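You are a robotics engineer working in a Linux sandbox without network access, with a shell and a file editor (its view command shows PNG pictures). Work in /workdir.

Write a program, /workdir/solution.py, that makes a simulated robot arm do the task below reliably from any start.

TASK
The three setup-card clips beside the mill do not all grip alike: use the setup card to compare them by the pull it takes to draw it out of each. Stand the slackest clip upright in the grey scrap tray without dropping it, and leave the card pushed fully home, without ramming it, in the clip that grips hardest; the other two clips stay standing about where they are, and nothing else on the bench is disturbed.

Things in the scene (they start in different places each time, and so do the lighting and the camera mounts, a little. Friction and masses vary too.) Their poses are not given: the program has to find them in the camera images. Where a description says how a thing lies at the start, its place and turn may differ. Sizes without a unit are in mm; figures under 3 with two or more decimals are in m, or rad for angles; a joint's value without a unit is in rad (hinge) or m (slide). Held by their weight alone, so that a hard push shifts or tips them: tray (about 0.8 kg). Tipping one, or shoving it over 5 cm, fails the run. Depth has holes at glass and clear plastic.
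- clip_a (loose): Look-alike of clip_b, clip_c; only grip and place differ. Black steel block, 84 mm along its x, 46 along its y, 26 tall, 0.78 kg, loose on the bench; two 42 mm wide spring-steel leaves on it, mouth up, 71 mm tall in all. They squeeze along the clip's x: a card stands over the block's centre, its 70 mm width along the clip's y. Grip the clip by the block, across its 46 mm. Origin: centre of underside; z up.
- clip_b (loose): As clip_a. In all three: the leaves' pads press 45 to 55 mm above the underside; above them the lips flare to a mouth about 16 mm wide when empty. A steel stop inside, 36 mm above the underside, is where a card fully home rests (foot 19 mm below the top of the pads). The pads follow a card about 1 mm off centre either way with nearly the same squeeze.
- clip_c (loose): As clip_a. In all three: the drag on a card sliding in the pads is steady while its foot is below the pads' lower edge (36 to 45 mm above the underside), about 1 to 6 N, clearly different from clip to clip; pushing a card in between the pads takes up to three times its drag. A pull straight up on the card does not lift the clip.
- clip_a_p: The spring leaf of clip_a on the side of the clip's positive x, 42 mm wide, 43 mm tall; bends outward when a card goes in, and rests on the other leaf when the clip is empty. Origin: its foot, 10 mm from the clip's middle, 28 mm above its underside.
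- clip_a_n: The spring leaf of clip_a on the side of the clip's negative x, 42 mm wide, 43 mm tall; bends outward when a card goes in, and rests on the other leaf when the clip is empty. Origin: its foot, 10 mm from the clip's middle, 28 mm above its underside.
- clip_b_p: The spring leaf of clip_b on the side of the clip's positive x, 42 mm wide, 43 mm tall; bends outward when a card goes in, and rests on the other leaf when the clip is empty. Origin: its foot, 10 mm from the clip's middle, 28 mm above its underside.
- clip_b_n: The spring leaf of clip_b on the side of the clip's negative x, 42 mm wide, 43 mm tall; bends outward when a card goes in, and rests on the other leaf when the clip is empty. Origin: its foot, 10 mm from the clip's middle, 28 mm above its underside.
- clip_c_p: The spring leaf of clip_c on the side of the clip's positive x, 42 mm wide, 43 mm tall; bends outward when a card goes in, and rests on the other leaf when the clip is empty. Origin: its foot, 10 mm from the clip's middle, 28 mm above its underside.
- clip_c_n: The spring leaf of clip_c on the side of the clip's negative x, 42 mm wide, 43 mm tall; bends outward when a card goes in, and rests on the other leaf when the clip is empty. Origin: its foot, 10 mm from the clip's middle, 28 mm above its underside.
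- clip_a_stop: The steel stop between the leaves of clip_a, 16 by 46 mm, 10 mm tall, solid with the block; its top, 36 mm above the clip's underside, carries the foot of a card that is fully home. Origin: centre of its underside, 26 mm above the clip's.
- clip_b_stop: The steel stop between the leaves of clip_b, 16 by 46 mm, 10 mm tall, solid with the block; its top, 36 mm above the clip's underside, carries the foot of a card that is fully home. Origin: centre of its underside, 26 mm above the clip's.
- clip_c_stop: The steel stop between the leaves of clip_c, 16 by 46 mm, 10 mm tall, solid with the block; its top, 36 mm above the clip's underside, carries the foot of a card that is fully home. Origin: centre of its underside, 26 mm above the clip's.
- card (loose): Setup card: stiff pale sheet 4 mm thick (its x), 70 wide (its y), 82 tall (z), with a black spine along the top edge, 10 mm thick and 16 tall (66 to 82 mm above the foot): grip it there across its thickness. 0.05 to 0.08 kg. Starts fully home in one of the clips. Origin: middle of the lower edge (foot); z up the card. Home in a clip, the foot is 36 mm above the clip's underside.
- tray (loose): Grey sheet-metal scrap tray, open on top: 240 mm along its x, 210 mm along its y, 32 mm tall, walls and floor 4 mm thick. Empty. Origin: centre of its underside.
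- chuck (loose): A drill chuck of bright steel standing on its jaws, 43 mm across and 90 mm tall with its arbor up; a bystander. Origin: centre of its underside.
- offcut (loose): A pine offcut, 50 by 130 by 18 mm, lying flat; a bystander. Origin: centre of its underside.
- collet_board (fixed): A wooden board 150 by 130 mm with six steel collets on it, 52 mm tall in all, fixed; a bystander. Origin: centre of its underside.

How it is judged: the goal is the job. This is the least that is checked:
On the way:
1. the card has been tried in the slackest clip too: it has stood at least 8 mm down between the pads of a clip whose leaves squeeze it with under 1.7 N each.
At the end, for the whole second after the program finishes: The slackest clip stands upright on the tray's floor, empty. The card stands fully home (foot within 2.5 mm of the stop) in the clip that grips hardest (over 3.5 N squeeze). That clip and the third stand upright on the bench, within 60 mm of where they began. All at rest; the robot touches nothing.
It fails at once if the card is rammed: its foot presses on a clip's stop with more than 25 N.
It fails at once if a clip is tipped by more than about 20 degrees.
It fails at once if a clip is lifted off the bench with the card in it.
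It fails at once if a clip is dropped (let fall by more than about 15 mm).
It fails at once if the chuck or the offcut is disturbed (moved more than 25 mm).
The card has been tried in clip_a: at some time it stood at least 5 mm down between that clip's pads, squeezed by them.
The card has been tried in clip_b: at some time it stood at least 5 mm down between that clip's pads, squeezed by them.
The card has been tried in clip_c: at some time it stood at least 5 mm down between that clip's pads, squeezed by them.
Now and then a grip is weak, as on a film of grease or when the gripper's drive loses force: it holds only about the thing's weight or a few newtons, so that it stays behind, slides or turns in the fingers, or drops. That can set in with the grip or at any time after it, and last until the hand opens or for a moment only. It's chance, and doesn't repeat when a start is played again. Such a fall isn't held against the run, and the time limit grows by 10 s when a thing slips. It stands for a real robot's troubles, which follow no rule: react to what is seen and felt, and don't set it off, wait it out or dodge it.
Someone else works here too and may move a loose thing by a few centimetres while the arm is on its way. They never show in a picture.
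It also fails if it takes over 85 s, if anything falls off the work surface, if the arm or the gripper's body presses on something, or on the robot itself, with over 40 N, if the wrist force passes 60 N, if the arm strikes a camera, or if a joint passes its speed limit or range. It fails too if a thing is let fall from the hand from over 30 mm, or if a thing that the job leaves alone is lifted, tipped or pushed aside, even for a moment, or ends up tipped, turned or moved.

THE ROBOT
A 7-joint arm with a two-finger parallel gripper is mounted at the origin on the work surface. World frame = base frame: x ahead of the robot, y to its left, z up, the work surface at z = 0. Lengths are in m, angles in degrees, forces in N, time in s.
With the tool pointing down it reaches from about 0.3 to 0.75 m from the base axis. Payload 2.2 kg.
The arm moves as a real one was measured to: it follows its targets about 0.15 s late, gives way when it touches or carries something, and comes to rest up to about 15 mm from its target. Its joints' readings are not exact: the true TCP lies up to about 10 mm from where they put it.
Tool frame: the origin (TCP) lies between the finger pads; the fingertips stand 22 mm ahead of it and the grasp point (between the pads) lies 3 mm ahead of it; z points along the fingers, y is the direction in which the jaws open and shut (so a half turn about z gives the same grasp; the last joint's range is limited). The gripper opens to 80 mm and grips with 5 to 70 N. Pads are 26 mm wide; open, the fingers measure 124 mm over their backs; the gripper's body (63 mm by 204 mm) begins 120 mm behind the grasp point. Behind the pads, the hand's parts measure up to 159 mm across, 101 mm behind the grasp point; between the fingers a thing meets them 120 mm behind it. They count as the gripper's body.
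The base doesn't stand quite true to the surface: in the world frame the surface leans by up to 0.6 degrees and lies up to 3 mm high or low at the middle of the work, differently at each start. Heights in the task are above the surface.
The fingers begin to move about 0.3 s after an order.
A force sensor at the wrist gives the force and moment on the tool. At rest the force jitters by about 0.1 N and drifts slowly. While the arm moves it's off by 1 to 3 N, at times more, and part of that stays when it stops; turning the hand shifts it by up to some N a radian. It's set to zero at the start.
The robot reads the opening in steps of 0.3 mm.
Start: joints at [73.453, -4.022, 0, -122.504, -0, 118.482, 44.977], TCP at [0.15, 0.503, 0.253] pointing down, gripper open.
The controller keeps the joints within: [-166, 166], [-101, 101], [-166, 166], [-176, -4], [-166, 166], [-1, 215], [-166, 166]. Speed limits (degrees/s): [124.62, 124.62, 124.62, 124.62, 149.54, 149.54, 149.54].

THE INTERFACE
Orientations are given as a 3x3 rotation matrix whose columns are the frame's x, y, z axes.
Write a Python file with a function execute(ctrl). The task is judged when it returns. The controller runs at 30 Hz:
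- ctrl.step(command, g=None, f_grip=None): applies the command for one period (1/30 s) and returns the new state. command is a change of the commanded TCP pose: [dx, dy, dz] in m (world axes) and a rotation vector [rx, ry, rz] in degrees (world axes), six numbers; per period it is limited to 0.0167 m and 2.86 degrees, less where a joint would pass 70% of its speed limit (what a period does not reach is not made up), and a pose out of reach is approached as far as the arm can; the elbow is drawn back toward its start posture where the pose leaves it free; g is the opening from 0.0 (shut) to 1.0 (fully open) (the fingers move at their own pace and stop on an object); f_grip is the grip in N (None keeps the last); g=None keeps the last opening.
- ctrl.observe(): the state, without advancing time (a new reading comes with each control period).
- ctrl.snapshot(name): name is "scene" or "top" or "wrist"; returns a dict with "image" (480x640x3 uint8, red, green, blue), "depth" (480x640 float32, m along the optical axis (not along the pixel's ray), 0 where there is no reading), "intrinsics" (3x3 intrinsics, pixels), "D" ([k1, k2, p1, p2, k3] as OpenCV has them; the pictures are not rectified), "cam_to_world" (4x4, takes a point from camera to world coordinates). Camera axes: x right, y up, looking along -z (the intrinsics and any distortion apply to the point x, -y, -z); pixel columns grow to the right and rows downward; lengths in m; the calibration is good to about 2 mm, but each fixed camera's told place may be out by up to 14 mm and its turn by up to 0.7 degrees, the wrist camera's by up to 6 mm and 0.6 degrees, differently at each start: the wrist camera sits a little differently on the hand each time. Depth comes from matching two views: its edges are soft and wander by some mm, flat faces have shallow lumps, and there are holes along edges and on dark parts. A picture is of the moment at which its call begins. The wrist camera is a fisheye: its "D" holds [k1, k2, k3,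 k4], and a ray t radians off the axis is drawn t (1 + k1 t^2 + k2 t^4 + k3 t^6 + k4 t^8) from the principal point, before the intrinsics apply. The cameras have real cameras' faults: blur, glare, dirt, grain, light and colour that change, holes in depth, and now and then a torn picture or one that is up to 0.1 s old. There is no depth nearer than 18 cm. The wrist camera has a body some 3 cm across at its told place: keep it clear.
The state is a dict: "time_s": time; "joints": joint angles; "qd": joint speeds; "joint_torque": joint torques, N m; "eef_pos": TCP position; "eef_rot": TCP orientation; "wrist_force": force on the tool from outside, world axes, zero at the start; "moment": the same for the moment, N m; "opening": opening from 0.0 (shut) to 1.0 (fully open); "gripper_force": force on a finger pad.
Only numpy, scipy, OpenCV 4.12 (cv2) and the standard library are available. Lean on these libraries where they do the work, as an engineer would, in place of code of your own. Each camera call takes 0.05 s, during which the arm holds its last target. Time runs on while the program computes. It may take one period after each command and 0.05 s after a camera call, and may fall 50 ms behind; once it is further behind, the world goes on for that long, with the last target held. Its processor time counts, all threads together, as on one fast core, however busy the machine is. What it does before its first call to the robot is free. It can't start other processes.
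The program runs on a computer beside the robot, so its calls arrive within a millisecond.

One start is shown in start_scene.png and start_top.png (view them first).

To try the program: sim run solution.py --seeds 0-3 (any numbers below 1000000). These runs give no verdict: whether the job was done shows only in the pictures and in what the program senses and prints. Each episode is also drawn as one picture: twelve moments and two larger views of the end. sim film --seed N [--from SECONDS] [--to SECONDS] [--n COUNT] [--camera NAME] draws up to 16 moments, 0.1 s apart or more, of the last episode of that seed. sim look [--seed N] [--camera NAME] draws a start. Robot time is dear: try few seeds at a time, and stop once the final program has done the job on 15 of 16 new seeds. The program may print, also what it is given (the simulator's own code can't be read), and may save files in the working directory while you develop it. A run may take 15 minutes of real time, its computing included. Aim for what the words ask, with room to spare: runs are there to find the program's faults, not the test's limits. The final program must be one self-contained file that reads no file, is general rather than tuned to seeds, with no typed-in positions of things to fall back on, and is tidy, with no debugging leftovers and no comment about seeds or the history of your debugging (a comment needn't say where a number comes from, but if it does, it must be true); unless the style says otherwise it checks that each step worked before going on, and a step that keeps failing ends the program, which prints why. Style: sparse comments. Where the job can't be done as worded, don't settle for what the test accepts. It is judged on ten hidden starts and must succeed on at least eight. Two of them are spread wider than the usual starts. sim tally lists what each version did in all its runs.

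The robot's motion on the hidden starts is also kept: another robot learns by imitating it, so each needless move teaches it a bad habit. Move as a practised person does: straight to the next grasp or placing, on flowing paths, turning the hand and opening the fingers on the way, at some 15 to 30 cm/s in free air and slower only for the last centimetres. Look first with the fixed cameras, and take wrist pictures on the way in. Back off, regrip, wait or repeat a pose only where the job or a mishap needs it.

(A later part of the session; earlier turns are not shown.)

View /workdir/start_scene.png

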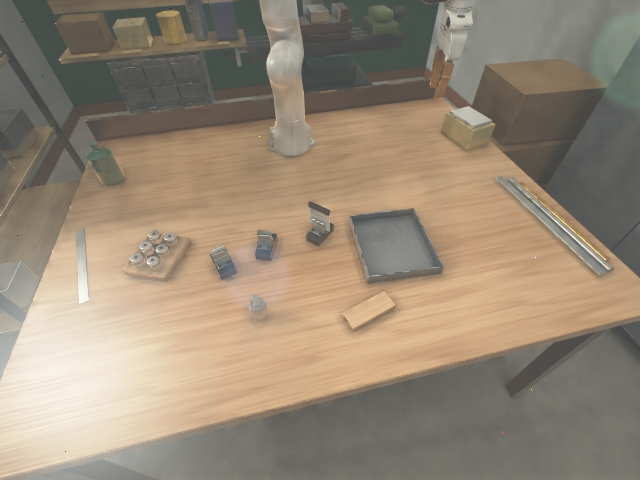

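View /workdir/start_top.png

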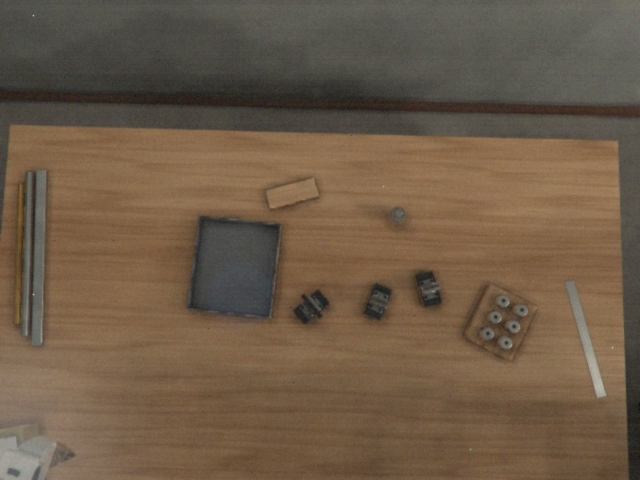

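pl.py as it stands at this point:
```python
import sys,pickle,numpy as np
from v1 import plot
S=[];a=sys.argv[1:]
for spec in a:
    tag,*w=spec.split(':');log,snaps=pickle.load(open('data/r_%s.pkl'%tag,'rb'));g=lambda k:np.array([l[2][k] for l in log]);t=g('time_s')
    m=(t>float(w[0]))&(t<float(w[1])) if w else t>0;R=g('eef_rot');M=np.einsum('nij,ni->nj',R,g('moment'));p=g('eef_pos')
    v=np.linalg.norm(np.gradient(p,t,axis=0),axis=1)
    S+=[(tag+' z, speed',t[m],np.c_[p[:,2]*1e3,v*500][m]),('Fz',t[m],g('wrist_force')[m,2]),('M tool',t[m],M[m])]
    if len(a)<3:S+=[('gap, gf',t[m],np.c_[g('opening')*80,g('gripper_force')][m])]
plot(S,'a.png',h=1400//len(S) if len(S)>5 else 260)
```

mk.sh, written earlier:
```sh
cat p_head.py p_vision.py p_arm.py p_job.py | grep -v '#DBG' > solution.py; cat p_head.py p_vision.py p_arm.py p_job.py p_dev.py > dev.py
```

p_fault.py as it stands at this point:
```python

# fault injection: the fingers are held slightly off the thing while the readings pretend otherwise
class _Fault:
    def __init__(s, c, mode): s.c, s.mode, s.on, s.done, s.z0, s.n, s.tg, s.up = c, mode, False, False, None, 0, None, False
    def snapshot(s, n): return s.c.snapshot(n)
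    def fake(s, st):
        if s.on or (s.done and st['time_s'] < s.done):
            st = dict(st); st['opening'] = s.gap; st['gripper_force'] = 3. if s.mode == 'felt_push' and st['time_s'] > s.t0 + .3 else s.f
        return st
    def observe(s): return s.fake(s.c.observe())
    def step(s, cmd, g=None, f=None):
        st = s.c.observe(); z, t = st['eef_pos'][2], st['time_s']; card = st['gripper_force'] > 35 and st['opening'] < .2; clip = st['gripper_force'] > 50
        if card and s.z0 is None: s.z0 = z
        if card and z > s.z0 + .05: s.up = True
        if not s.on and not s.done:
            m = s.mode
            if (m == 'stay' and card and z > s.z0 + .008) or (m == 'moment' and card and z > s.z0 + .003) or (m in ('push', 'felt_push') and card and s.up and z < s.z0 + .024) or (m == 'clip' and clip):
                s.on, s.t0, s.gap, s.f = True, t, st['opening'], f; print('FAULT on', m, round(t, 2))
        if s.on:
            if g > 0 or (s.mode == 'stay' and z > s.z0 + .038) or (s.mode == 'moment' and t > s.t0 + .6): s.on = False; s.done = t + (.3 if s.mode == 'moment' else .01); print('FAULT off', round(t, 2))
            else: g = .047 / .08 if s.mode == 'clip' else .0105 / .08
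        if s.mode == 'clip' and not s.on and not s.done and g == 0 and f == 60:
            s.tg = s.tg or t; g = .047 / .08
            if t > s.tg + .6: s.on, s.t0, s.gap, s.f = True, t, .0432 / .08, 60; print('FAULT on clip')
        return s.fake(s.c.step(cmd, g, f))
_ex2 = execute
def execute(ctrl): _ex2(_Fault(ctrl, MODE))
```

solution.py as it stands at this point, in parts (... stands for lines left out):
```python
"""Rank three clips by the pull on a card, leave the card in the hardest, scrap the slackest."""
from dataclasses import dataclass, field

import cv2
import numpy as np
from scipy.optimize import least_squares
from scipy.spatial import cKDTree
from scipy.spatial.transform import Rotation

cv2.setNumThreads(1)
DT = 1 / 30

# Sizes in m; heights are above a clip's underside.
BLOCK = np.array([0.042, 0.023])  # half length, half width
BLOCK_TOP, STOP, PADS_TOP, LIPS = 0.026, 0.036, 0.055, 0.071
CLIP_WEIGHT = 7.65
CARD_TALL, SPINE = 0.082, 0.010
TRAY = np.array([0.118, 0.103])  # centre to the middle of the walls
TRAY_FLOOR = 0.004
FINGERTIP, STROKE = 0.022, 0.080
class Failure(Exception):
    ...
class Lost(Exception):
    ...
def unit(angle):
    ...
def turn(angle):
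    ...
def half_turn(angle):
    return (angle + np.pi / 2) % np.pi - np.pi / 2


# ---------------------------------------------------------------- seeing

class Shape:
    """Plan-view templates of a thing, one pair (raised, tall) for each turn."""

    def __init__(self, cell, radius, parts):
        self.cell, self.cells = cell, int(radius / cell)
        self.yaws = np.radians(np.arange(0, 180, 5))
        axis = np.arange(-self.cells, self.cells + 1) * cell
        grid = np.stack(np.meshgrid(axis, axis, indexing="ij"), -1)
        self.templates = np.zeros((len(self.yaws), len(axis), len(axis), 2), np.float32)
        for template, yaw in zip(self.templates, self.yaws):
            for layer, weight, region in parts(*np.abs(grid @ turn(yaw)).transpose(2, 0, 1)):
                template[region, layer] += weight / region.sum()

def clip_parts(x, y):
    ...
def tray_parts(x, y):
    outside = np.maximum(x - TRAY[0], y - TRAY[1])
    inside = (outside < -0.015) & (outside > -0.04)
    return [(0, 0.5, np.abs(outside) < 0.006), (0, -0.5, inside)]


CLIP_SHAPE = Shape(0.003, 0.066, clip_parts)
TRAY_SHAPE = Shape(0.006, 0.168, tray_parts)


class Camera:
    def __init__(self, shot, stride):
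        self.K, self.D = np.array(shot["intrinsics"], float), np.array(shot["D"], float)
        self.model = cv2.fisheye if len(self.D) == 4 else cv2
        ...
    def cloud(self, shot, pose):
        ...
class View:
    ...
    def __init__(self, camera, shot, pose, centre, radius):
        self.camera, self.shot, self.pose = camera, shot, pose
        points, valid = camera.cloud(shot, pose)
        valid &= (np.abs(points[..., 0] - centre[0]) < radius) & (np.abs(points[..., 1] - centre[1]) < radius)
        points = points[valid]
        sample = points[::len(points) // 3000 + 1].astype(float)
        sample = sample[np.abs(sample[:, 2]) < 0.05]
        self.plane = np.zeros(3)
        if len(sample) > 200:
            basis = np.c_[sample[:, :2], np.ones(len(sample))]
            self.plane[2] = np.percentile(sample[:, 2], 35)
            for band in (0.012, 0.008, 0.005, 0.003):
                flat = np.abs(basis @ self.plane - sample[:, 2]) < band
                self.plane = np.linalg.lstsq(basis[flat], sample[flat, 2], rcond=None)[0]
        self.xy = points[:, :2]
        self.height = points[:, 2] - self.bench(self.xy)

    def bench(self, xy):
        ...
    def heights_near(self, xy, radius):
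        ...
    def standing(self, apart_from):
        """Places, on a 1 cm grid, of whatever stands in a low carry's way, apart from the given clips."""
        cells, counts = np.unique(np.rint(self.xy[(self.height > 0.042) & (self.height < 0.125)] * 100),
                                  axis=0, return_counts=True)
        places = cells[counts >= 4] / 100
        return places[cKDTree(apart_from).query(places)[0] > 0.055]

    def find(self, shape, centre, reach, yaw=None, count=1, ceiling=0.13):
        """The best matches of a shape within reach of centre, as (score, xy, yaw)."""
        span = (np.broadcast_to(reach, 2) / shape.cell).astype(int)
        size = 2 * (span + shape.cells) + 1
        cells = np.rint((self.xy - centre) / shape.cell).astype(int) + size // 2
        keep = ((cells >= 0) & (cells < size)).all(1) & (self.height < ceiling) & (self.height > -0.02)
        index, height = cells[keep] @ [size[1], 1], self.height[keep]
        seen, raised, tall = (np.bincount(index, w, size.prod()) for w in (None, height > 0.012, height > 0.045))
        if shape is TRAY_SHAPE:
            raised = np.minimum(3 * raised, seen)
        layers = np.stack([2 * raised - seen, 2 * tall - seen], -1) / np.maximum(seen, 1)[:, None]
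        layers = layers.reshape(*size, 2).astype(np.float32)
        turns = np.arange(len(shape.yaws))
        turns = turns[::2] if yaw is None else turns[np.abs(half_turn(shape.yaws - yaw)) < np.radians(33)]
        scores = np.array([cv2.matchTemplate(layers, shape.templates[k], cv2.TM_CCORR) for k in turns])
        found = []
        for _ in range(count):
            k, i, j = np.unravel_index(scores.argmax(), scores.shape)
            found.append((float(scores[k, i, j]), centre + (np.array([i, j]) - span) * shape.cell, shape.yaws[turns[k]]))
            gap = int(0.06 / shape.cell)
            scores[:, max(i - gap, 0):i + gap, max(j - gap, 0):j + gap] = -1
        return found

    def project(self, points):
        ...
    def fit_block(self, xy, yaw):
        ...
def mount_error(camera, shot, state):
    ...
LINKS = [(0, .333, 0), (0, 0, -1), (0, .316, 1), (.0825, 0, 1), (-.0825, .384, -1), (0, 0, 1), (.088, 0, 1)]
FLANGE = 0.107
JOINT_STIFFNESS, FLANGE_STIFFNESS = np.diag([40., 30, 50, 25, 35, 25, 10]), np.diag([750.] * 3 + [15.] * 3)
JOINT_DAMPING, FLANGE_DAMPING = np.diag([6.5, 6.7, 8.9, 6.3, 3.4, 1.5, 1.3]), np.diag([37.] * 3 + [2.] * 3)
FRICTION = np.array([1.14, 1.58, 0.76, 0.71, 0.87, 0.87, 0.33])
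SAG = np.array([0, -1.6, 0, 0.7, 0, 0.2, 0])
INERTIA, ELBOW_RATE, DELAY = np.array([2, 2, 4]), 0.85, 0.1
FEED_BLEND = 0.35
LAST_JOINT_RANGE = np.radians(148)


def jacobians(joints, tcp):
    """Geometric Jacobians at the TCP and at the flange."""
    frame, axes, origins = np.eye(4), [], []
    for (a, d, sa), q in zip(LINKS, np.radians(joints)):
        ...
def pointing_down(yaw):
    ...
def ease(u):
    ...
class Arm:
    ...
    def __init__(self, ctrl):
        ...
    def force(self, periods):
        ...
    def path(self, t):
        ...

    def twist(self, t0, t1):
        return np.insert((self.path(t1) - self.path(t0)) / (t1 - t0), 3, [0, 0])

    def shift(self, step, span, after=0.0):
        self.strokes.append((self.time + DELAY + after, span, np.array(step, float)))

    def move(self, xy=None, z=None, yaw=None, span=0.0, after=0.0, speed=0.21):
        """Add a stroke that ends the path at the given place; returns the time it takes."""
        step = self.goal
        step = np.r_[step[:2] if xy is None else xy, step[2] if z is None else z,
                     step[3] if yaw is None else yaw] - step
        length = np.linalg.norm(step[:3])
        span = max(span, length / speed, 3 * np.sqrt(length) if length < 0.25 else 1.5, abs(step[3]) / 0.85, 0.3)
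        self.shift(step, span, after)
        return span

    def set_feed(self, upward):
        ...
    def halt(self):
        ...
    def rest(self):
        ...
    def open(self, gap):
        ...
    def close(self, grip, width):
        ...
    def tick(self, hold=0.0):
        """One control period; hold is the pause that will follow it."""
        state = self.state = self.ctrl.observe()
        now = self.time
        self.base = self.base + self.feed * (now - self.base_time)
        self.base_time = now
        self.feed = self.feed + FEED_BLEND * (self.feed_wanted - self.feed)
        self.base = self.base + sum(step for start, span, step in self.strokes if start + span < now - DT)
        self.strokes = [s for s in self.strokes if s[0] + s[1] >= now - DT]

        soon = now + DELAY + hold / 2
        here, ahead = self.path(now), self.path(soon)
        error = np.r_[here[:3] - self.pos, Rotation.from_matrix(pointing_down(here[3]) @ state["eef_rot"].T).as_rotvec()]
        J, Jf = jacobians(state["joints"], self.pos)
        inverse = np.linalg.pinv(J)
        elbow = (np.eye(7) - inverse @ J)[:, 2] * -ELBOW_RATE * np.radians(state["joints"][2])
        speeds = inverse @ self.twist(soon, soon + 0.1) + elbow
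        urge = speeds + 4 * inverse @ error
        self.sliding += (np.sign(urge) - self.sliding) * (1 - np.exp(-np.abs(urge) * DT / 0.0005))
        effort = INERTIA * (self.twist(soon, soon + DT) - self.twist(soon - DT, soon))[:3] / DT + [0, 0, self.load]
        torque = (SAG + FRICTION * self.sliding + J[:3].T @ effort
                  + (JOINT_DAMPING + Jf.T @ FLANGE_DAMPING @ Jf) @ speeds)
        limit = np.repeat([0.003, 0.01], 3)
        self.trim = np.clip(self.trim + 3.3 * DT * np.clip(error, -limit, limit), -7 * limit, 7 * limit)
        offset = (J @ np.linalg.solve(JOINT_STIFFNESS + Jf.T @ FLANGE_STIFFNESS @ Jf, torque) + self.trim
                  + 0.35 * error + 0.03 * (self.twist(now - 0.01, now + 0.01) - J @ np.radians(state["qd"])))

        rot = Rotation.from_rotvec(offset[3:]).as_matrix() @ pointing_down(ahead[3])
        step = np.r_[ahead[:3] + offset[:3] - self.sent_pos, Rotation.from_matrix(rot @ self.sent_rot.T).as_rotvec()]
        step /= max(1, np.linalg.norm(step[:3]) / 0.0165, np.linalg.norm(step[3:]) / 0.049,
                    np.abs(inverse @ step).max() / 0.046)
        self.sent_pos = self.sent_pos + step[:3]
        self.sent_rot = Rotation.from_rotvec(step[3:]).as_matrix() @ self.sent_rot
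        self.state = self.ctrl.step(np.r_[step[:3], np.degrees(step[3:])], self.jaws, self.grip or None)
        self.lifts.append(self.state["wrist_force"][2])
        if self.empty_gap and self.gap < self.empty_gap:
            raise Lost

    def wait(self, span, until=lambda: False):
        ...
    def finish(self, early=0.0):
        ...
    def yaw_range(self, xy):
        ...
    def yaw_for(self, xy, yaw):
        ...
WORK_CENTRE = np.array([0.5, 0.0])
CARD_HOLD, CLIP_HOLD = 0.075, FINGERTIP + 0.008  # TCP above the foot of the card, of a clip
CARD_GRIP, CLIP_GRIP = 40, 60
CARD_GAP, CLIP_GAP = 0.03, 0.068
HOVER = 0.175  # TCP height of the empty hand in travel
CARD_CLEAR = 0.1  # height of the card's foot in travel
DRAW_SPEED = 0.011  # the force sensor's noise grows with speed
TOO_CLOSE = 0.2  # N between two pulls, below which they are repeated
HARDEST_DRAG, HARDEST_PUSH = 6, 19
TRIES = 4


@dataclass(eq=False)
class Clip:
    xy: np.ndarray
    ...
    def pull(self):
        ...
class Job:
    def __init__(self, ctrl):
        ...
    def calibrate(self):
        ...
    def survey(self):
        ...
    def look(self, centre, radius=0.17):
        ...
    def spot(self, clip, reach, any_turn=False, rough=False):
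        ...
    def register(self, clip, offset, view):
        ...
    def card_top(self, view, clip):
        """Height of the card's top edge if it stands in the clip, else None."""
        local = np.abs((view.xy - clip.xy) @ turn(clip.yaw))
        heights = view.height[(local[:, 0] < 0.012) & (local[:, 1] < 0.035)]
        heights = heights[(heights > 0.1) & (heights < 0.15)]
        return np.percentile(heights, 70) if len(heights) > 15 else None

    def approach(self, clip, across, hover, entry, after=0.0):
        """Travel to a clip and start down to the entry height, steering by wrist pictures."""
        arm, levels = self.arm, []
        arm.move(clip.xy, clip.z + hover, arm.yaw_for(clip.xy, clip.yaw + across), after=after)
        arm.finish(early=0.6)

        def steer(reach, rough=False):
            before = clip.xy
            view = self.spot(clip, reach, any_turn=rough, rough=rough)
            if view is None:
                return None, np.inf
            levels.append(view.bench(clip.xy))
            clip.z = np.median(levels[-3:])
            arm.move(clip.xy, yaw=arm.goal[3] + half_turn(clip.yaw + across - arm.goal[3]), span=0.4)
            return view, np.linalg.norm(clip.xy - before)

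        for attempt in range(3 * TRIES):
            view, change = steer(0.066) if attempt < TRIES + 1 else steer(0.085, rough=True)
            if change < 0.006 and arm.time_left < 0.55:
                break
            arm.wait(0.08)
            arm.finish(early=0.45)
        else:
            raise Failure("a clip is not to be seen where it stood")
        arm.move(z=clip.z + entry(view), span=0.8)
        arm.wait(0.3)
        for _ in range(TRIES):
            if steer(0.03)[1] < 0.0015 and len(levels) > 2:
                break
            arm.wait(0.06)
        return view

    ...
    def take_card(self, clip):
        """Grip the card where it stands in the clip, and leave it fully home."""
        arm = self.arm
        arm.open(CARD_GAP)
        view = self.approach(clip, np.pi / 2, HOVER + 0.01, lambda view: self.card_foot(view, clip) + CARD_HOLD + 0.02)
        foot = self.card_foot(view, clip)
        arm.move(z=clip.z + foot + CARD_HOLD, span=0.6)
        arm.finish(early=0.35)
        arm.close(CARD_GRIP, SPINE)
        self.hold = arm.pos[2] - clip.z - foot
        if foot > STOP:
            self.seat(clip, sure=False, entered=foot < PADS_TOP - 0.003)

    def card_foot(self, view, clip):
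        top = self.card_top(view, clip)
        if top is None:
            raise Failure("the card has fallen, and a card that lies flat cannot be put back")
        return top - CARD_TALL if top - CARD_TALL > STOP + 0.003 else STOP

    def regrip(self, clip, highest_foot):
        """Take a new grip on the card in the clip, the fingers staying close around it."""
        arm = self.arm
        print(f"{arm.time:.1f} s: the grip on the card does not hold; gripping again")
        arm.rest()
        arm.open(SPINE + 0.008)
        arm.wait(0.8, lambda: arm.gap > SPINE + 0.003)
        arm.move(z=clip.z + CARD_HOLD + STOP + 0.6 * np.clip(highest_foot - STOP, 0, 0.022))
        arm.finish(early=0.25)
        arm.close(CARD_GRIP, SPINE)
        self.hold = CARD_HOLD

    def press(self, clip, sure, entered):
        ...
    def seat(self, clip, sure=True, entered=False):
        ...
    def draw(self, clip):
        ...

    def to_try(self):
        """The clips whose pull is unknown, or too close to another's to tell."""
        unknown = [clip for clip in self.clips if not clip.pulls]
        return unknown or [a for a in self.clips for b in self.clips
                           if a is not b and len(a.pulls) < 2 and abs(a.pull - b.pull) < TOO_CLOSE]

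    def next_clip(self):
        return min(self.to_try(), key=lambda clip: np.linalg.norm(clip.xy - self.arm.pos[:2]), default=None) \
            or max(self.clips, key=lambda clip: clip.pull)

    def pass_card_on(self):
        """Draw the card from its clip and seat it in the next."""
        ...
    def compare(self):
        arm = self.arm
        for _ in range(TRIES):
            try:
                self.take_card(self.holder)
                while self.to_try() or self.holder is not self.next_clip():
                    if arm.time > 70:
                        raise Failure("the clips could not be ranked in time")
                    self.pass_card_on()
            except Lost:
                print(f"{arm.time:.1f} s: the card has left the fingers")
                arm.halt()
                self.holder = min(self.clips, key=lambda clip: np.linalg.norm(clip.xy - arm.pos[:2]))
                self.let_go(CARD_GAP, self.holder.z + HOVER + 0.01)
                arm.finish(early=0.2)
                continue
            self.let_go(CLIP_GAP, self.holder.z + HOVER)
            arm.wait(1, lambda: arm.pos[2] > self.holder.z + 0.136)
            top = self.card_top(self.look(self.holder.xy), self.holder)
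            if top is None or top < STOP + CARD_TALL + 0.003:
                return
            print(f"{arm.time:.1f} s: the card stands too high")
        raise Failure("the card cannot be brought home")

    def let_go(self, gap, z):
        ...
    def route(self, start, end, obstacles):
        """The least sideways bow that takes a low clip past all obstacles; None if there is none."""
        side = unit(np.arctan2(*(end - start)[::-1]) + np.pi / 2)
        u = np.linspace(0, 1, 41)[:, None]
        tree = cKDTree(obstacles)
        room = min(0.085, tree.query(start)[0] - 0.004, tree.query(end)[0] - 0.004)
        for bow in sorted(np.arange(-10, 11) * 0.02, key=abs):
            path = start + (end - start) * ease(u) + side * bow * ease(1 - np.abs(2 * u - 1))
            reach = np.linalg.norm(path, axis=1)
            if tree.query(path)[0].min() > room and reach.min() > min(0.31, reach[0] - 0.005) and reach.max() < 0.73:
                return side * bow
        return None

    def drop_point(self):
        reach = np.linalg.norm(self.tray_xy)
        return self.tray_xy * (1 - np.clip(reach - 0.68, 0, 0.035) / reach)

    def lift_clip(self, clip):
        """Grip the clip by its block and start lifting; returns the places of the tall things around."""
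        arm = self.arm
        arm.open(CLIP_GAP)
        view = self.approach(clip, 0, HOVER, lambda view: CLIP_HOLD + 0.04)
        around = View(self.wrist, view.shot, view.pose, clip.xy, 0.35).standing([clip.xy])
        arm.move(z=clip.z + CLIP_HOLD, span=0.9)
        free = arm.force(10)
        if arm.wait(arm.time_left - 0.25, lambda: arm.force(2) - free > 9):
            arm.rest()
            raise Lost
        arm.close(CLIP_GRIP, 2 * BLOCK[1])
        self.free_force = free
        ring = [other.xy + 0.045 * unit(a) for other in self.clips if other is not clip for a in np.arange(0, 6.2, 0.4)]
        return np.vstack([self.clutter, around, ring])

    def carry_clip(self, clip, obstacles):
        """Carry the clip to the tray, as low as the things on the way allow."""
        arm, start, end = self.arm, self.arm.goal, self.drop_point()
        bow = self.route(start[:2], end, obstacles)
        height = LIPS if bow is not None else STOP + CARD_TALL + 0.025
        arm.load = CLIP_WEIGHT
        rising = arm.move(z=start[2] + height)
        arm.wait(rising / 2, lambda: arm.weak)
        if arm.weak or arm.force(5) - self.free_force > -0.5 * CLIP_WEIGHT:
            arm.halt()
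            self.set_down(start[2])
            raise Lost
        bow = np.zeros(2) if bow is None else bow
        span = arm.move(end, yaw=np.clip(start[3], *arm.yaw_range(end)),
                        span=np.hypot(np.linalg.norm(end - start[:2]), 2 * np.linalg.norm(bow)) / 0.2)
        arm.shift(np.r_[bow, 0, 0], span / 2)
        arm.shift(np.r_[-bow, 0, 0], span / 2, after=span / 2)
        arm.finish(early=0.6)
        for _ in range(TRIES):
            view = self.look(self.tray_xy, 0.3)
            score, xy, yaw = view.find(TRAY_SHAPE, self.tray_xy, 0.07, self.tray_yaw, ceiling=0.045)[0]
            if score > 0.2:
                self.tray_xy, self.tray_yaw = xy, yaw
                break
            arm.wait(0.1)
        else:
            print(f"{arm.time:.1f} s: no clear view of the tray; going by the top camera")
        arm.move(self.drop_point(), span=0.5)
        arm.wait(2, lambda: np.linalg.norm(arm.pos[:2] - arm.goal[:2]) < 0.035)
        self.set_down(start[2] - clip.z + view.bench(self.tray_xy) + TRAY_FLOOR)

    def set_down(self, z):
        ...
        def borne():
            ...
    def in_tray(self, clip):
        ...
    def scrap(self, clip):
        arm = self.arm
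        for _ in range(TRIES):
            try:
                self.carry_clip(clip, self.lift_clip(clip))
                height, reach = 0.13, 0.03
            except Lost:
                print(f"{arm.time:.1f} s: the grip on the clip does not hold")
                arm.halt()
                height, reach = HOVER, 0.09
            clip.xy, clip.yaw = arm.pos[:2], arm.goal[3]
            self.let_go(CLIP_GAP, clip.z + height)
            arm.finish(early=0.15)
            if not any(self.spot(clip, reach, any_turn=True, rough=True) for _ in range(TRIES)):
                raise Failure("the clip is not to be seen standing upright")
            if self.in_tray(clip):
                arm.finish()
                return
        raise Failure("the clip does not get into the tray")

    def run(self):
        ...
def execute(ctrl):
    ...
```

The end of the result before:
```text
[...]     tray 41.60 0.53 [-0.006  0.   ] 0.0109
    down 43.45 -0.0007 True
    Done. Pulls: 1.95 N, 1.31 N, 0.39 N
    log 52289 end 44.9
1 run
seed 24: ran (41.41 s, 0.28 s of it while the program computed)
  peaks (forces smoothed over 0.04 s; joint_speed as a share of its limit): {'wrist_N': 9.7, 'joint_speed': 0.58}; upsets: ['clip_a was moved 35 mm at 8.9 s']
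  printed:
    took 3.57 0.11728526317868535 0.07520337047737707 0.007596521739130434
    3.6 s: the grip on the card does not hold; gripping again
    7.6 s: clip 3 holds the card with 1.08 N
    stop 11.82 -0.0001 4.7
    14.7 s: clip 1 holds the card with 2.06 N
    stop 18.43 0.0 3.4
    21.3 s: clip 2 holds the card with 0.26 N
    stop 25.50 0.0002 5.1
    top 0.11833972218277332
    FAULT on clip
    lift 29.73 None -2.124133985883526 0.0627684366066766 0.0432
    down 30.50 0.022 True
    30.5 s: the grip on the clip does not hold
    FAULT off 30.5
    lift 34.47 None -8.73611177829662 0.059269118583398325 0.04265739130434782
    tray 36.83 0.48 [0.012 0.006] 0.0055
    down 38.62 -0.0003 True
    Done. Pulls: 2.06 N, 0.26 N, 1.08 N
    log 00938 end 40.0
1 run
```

```bash
cd /workdir; python3 pl.py 11007:9:18 52289:3:21; cat > rt.py <<'E'
import pickle,sys,numpy as np,cv2,solution as S
ims=[]
for tag in sys.argv[1:]:
    log,snaps=pickle.load(open('data/r_%s.pkl'%tag,'rb'));g=lambda k:np.array([l[2][k] for l in log]);t=g('time_s');P=g('eef_pos');i=np.argmax(g('gripper_force')>55)
    sh=snaps[1][1];V=S.View(S.Camera(sh,1),sh,sh['cam_to_world'],S.WORK_CENTRE,.75);cl=[x[1] for x in V.find(S.CLIP_SHAPE,S.WORK_CENTRE,(.3,.5),count=3)];C=V.standing(cl)
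    sh=[s for s in snaps if s[2]['time_s']<t[i]][-2][1];A=S.View(S.Camera(sh,2),sh,sh['cam_to_world'],P[i,:2],.35).standing([P[i,:2]])
    im=np.full((400,520,3),255,np.uint8);X=lambda p:(int(260-p[1]*480),int(440-p[0]*480))
    for p in C:cv2.circle(im,X(p),2,(0,0,0))
    for p in A:cv2.circle(im,X(p),2,(0,0,255),-1)
    for p in cl:cv2.circle(im,X(p),22,(255,0,0))
    for p in P[i:]:cv2.circle(im,X(p),1,(0,160,0))
    ims.append(im)
cv2.imwrite('b.png',np.vstack([np.hstack(ims[:3]),np.hstack(ims[3:])]))
E
python3 rt.py 07484 87501 93838 52289 00938 73884
```

View /workdir/a.png

View /workdir/b.png

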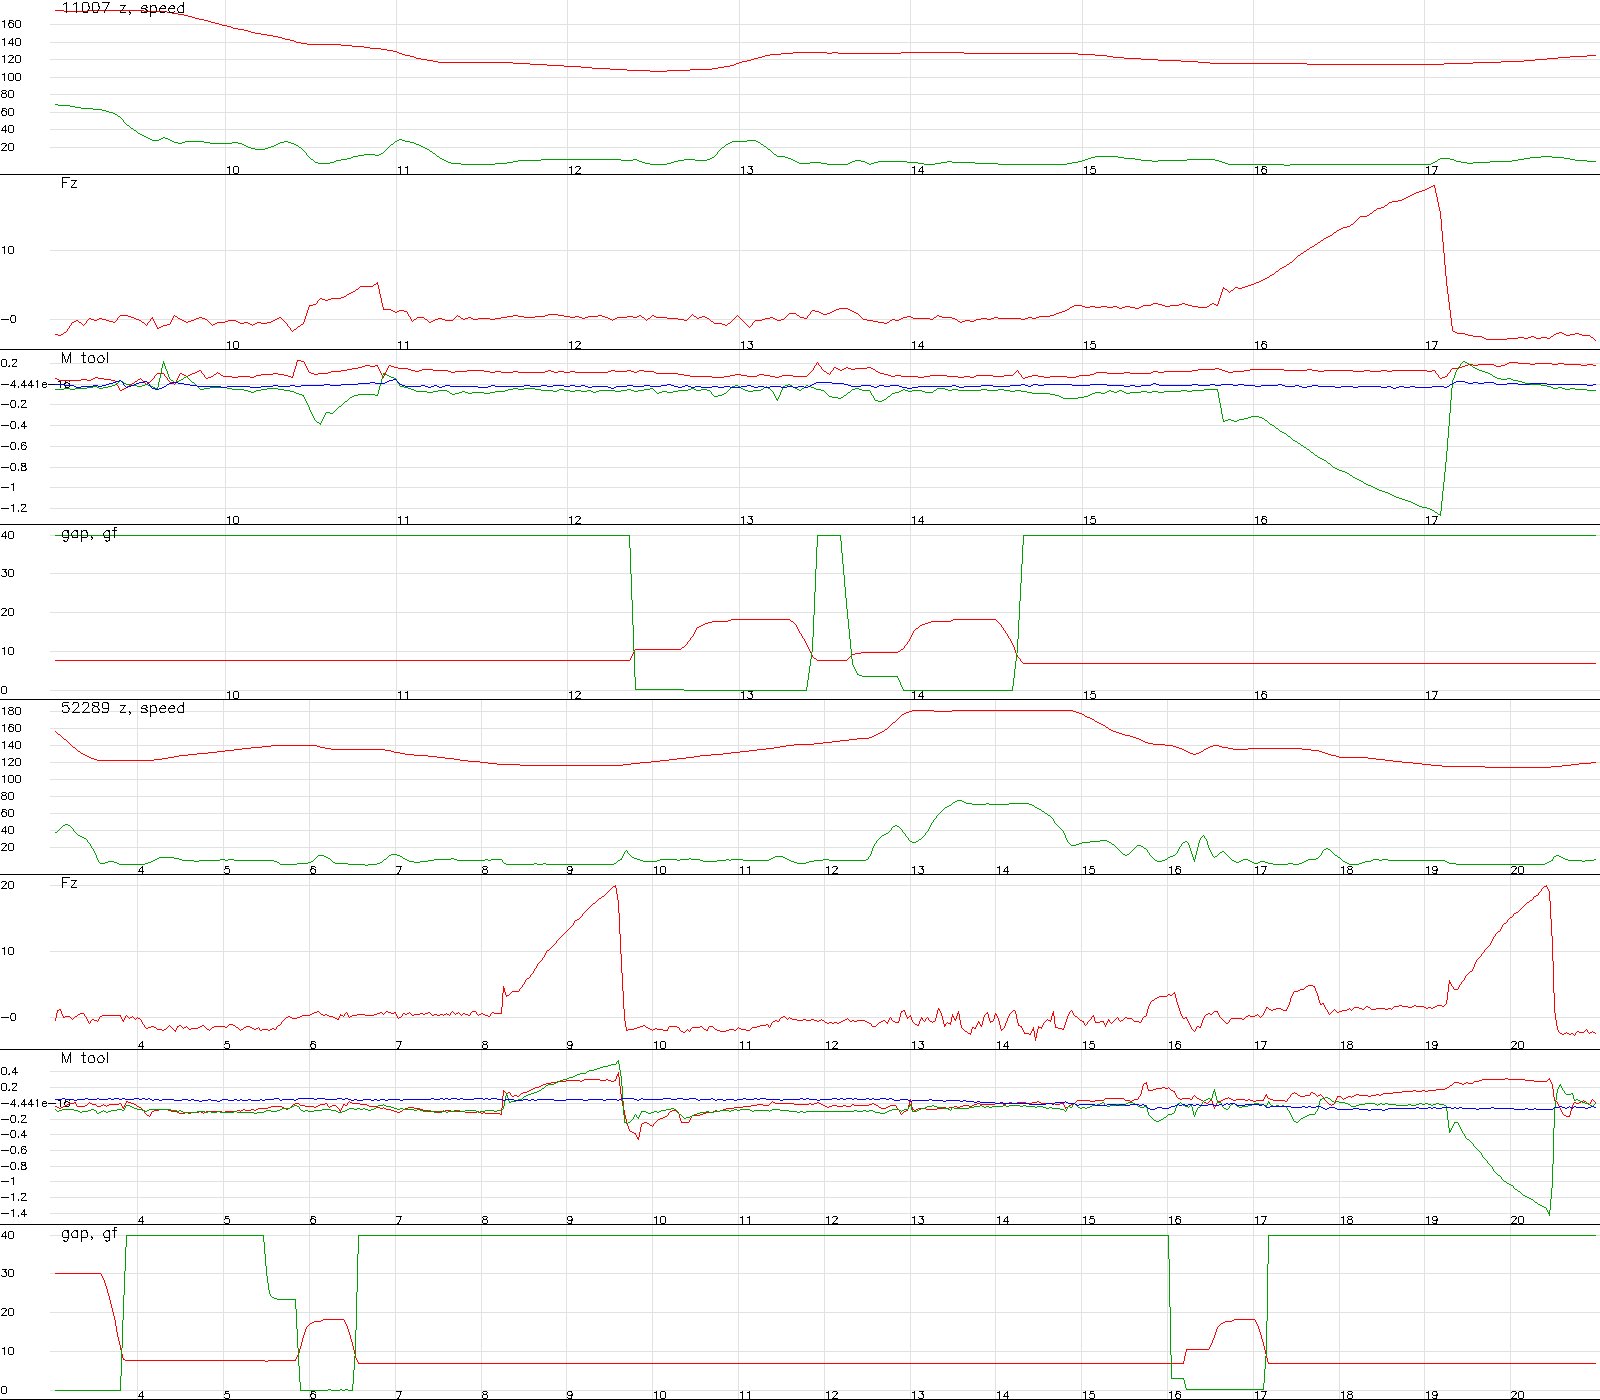

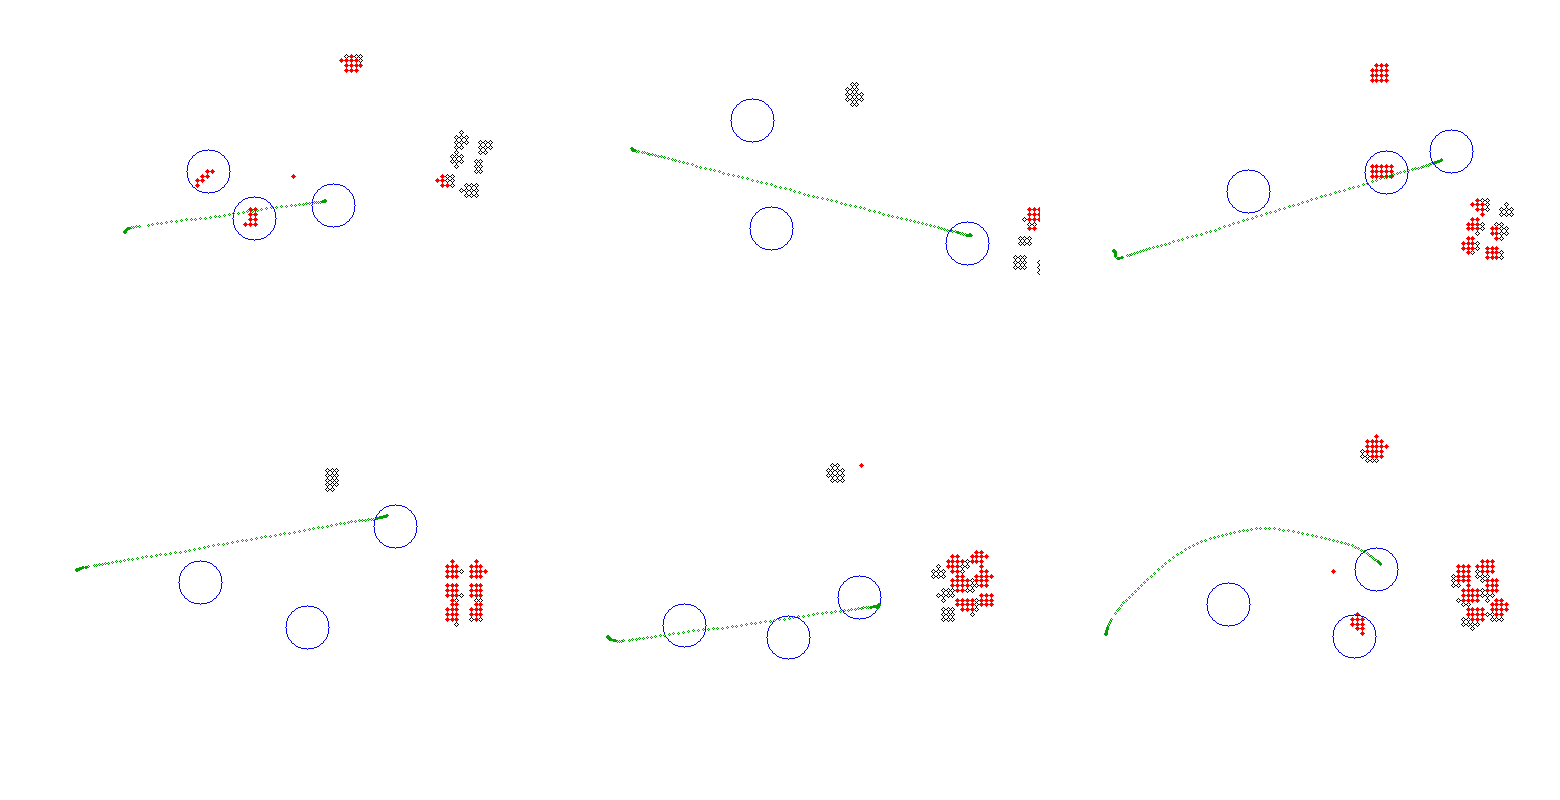

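```bash
cd /workdir; python3 - <<'E'
def rep(s,a,b):
    assert s.count(a)==1,(a,s.count(a));return s.replace(a,b)
s=open('p_head.py').read()
s=rep(s,"from scipy.spatial import cKDTree","from scipy.spatial.distance import cdist");open('p_head.py','w').write(s)
s=open('p_vision.py').read()
s=rep(s,"cKDTree(apart_from).query(places)[0] > 0.055","cdist(places, apart_from).min(1) > 0.055")
s=rep(s,'''    """Plan-view templates of a thing, one pair (raised, tall) for each turn."""

    def __init__(self, cell, radius, parts):
        self.cell, self.cells = cell, int(radius / cell)''','''    """Plan-view templates of a thing, one pair (raised, tall) for each turn.

    fill is the share of a cell's points that must be raised for it to count in full.
    """

    def __init__(self, cell, radius, parts, fill=1.0):
        self.cell, self.cells, self.fill = cell, int(radius / cell), fill''')
s=rep(s,"0.168, tray_parts)","0.168, tray_parts, fill=1 / 3)")
s=rep(s,"""        if shape is TRAY_SHAPE:
            raised = np.minimum(3 * raised, seen)
""","""        raised = np.minimum(raised / shape.fill, seen)
""")
s=rep(s,"""            found.append((float(scores[k, i, j]), centre + (np.array([i, j]) - span) * shape.cell, shape.yaws[turns[k]]))
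""","""            found.append((float(scores[k, i, j]), centre + ([i, j] - span) * shape.cell, shape.yaws[turns[k]]))
""")
s=rep(s,"""                self.plane = np.linalg.lstsq(basis[flat], sample[flat, 2], rcond=None)[0]
""","""                self.plane = np.linalg.lstsq(basis[flat], sample[flat, 2], rcond=None)[0]
""")
open('p_vision.py','w').write(s)
s=open('p_arm.py').read()
s=rep(s,"""        error = np.r_[here[:3] - self.pos, Rotation.from_matrix(pointing_down(here[3]) @ state["eef_rot"].T).as_rotvec()]
""","""        tilt = Rotation.from_matrix(pointing_down(here[3]) @ state["eef_rot"].T).as_rotvec()
        error = np.r_[here[:3] - self.pos, tilt]
""")
s=rep(s,"def move(self, xy=None, z=None, yaw=None, span=0.0, after=0.0, speed=0.21):","def move(self, xy=None, z=None, yaw=None, span=0.0):")
s=rep(s,"length / speed, 3 * np.sqrt(length) if length < 0.25 else 1.5, abs(step[3]) / 0.85, 0.3)","length / MEAN_SPEED, min(3 * np.sqrt(length), 1.5), abs(step[3]) / MEAN_TURN_RATE, 0.3)")
s=rep(s,"self.shift(step, span, after)","self.shift(step, span)")
s=rep(s,"FEED_BLEND = 0.35\n","MEAN_SPEED, MEAN_TURN_RATE = 0.2, 0.9\nFEED_BLEND = 0.35\n")
open('p_arm.py','w').write(s)
s=open('p_job.py').read()
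s=rep(s,"HARDEST_PUSH = 6, 19","HARDEST_PUSH = 6, 18")
s=rep(s,"hover, entry, after=0.0):","hover, entry):");s=rep(s,", after=after)",")")
s=rep(s,'''        """Travel to a clip and start down to the entry height, steering by wrist pictures."""''','''        """Travel to a clip and start down to the height entry(view), steering by wrist pictures."""''')
a=s.index("        view = self.approach(clip, np.pi / 2, HOVER + 0.01");b=s.index("    def regrip(")
s=s[:a]+'''        foot = STOP

        def entry(view):
            nonlocal foot
            foot = self.card_foot(view, clip)
            return foot + CARD_HOLD + 0.02

        self.approach(clip, np.pi / 2, HOVER + 0.01, entry)
        arm.move(z=clip.z + foot + CARD_HOLD, span=0.6)
        arm.finish(early=0.35)
        arm.close(CARD_GRIP, SPINE)
        self.hold = arm.pos[2] - clip.z - foot
        print('took %.2f'%arm.time, foot, self.hold, arm.gap) #DBG
        if foot > STOP:
            self.seat(clip, sure=False, entered=foot < PADS_TOP - 0.003)

    def card_foot(self, view, clip):
        for _ in range(TRIES):
            top = self.card_top(view, clip)
            if top is not None:
                return top - CARD_TALL if top - CARD_TALL > STOP + 0.003 else STOP
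            view = self.look(clip.xy)
        raise Failure("the card does not stand in the clip; a fallen card cannot be put back")

'''+s[b:]
a=s.index("        tree = cKDTree");b=s.index("        for bow in")
s=s[:a]+"        room = np.minimum(cdist([start, end], obstacles).min(0) - 0.004, 0.085)\n"+s[b:]
s=rep(s,"""            if tree.query(path)[0].min() > room and reach.min() > min(0.31, reach[0] - 0.005) and reach.max() < 0.73:
""","""            within_reach = reach.min() > min(0.31, reach[0] - 0.005) and reach.max() < 0.73
            if within_reach and (cdist(path, obstacles) > room).all():
""")
a=s.index("    def lift_clip(");b=s.index("        bow = np.zeros(2) if")
s=s[:a]+'''    def reach_for_clip(self, clip):
        """Bring the open fingers down around the block; returns the places of the tall things about."""
        arm = self.arm
        arm.open(CLIP_GAP)
        view = self.approach(clip, 0, HOVER, lambda view: CLIP_HOLD + 0.04)
        around = View(self.wrist, view.shot, view.pose, clip.xy, 0.35).standing([clip.xy])
        arm.move(z=clip.z + CLIP_HOLD, span=0.9)
        self.free_force = arm.force(10)
        if arm.wait(arm.time_left - 0.25, lambda: arm.force(2) - self.free_force > 9):
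            arm.rest()
            raise Lost
        others = [other.xy + 0.045 * unit(angle)
                  for other in self.clips if other is not clip for angle in np.linspace(0, 2 * np.pi, 17)]
        return np.vstack([self.clutter, around, others])

    def lift_clip(self, clip, height):
        """Grip the block and return half way up, once its weight is felt."""
        arm, low = self.arm, clip.z + CLIP_HOLD

        def slips():
            light = arm.force(4) - self.free_force > -0.5 * CLIP_WEIGHT
            return arm.weak or (light and arm.pos[2] > low + 0.01)

        for _ in range(TRIES):
            arm.close(CLIP_GRIP, 2 * BLOCK[1])
            arm.load = CLIP_WEIGHT
            if not arm.wait(arm.move(z=low + height) / 2, slips):
                print('lift %.2f'%arm.time, height, arm.force(5)-self.free_force, arm.pos[2]-low, arm.gap) #DBG
                return
            print(f"{arm.time:.1f} s: the grip on the clip does not hold; gripping again")
            arm.halt()
            self.set_down(low)
            self.let_go(CLIP_GAP, low)
            arm.finish(early=0.25)
        raise Failure("the grip on the clip keeps failing")

    def carry_clip(self, clip):
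        """Carry the clip to the tray, as low as the things on the way allow."""
        arm, obstacles = self.arm, self.reach_for_clip(clip)
        start, end = arm.goal, self.drop_point()
        bow = self.route(start[:2], end, obstacles)
        self.lift_clip(clip, LIPS if bow is not None else STOP + CARD_TALL + 0.025)
'''+s[b:]
s=rep(s,"2 * np.linalg.norm(bow)) / 0.2)","2 * np.linalg.norm(bow)) / MEAN_SPEED)")
s=rep(s,"self.set_down(start[2] - clip.z + view.bench(self.tray_xy) + TRAY_FLOOR)","self.set_down(view.bench(self.tray_xy) + TRAY_FLOOR + CLIP_HOLD)")
s=rep(s,"self.carry_clip(clip, self.lift_clip(clip))","self.carry_clip(clip)")
s=rep(s,'''s: the grip on the clip does not hold")''','''s: the clip is not in the fingers; looking for it")''')
s=rep(s,'''        return min(self.to_try(), key=lambda clip: np.linalg.norm(clip.xy - self.arm.pos[:2]), default=None) \\
            or max(self.clips, key=lambda clip: clip.pull)
''','''        return self.nearest(self.to_try()) if self.to_try() else max(self.clips, key=lambda clip: clip.pull)
''')
s=rep(s,"    def next_clip(self):","    def nearest(self, clips):\n        return min(clips, key=lambda clip: np.linalg.norm(clip.xy - self.arm.pos[:2]))\n\n    def next_clip(self):")
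s=rep(s,"min(self.clips, key=lambda clip: np.linalg.norm(clip.xy - arm.pos[:2]))","self.nearest(self.clips)")
open('p_job.py','w').write(s)
s=open('p_fault.py').read()
s=s.replace("(.3 if s.mode == 'moment'","(.7 if s.mode == 'moment'").replace("s.mode == 'moment' and t > s.t0 + .6","s.mode == 'moment' and t > s.t0 + .7")
open('p_fault.py','w').write(s)
E
sh mk.sh; awk 'length>120{print FILENAME": "FNR}' solution.py
cat dev.py p_fault.py > f_a.py; echo "MODE='moment'" >> f_a.py; cat dev.py p_fault.py > f_b.py; printf "MODE='clip'\nTOO_CLOSE=.8\n" >> f_b.py; sim run f_a.py --seeds 25 | grep -v 'spot\|drawn';  sim run f_b.py --seeds 26 | grep -v 'spot\|drawn'
```

```text
seed 25: ran (41.81 s, 0.24 s of it while the program computed)
  peaks (forces smoothed over 0.04 s; joint_speed as a share of its limit): {'wrist_N': 19.11, 'joint_speed': 0.58}
  printed:
    took 6.34 0.036 0.07445715913441955 0.007596521739130434
    FAULT on moment 6.71
    FAULT off 7.44
    stop 11.21 0.0037 18.3
    14.1 s: clip 3 holds the card with 0.91 N
    stop 18.38 0.0014 4.4
    21.3 s: clip 1 holds the card with 1.94 N
    stop 25.14 -0.0005 5.4
    28.0 s: clip 2 holds the card with 0.43 N
    stop 32.33 0.0005 5.6
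    top 0.11813810407826288
    lift 36.49 0.071 -9.855019787823258 0.020147451466917238 0.04236521739130435
    tray 37.46 0.66 [0.006 0.   ] 0.0057
    down 39.01 0.0003 True
    Done. Pulls: 1.94 N, 0.43 N, 0.91 N
    log 73025 end 40.5
1 run
seed 26: stopped at 54.88 s: the program stopped with an error, or used up its computing time (54.88 s, 0.18 s of it while the program computed)
  peaks (forces smoothed over 0.04 s; joint_speed as a share of its limit): {'wrist_N': 9.48, 'joint_speed': 0.59}
  printed:
    Traceback (most recent call last):
      File "/workdir/f_b.py", line 864, in execute
        def execute(ctrl): _ex2(_Fault(ctrl, MODE))
                           ~~~~^^^^^^^^^^^^^^^^^^^^
      File "/workdir/f_b.py", line 837, in execute
        _pk.dump((r.log, r.snaps), open('/workdir/data/r_%s.pkl' % tag, 'wb'))
        ~~~~~~~~^^^^^^^^^^^^^^^^^^^^^^^^^^^^^^^^^^^^^^^^^^^^^^^^^^^^^^^^^^^^^^
    OSError: [Errno 27] File too large
    took 5.87 0.036 0.07447042764249232 0.007596521739130434
    8.7 s: clip 2 holds the card with 1.05 N
    stop 12.18 0.0001 3.2
    15.1 s: clip 1 holds the card with 0.28 N
    stop 19.23 0.0003 6.7
    22.1 s: clip 3 holds the card with 2.12 N
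    stop 26.80 -0.0007 3.8
    29.7 s: clip 1 holds the card with 0.24 N
    stop 33.55 0.0001 5.6
    36.5 s: clip 2 holds the card with 1.26 N
    stop 41.48 -0.0001 4.9
    top 0.11849000363452841
    FAULT on clip
    47.8 s: the grip on the clip does not hold; gripping again
    down 47.82 0.0123 True
    FAULT off 47.82
    lift 49.42 0.071 -9.22808992490045 0.020818841981952364 0.043533913043478256
    tray 51.98 0.49 [-0.006  0.   ] 0.0023
    down 53.43 -0.0007 True
    Done. Pulls: 0.26 N, 1.15 N, 2.12 N
    log 13060 end 54.9
1 run
```

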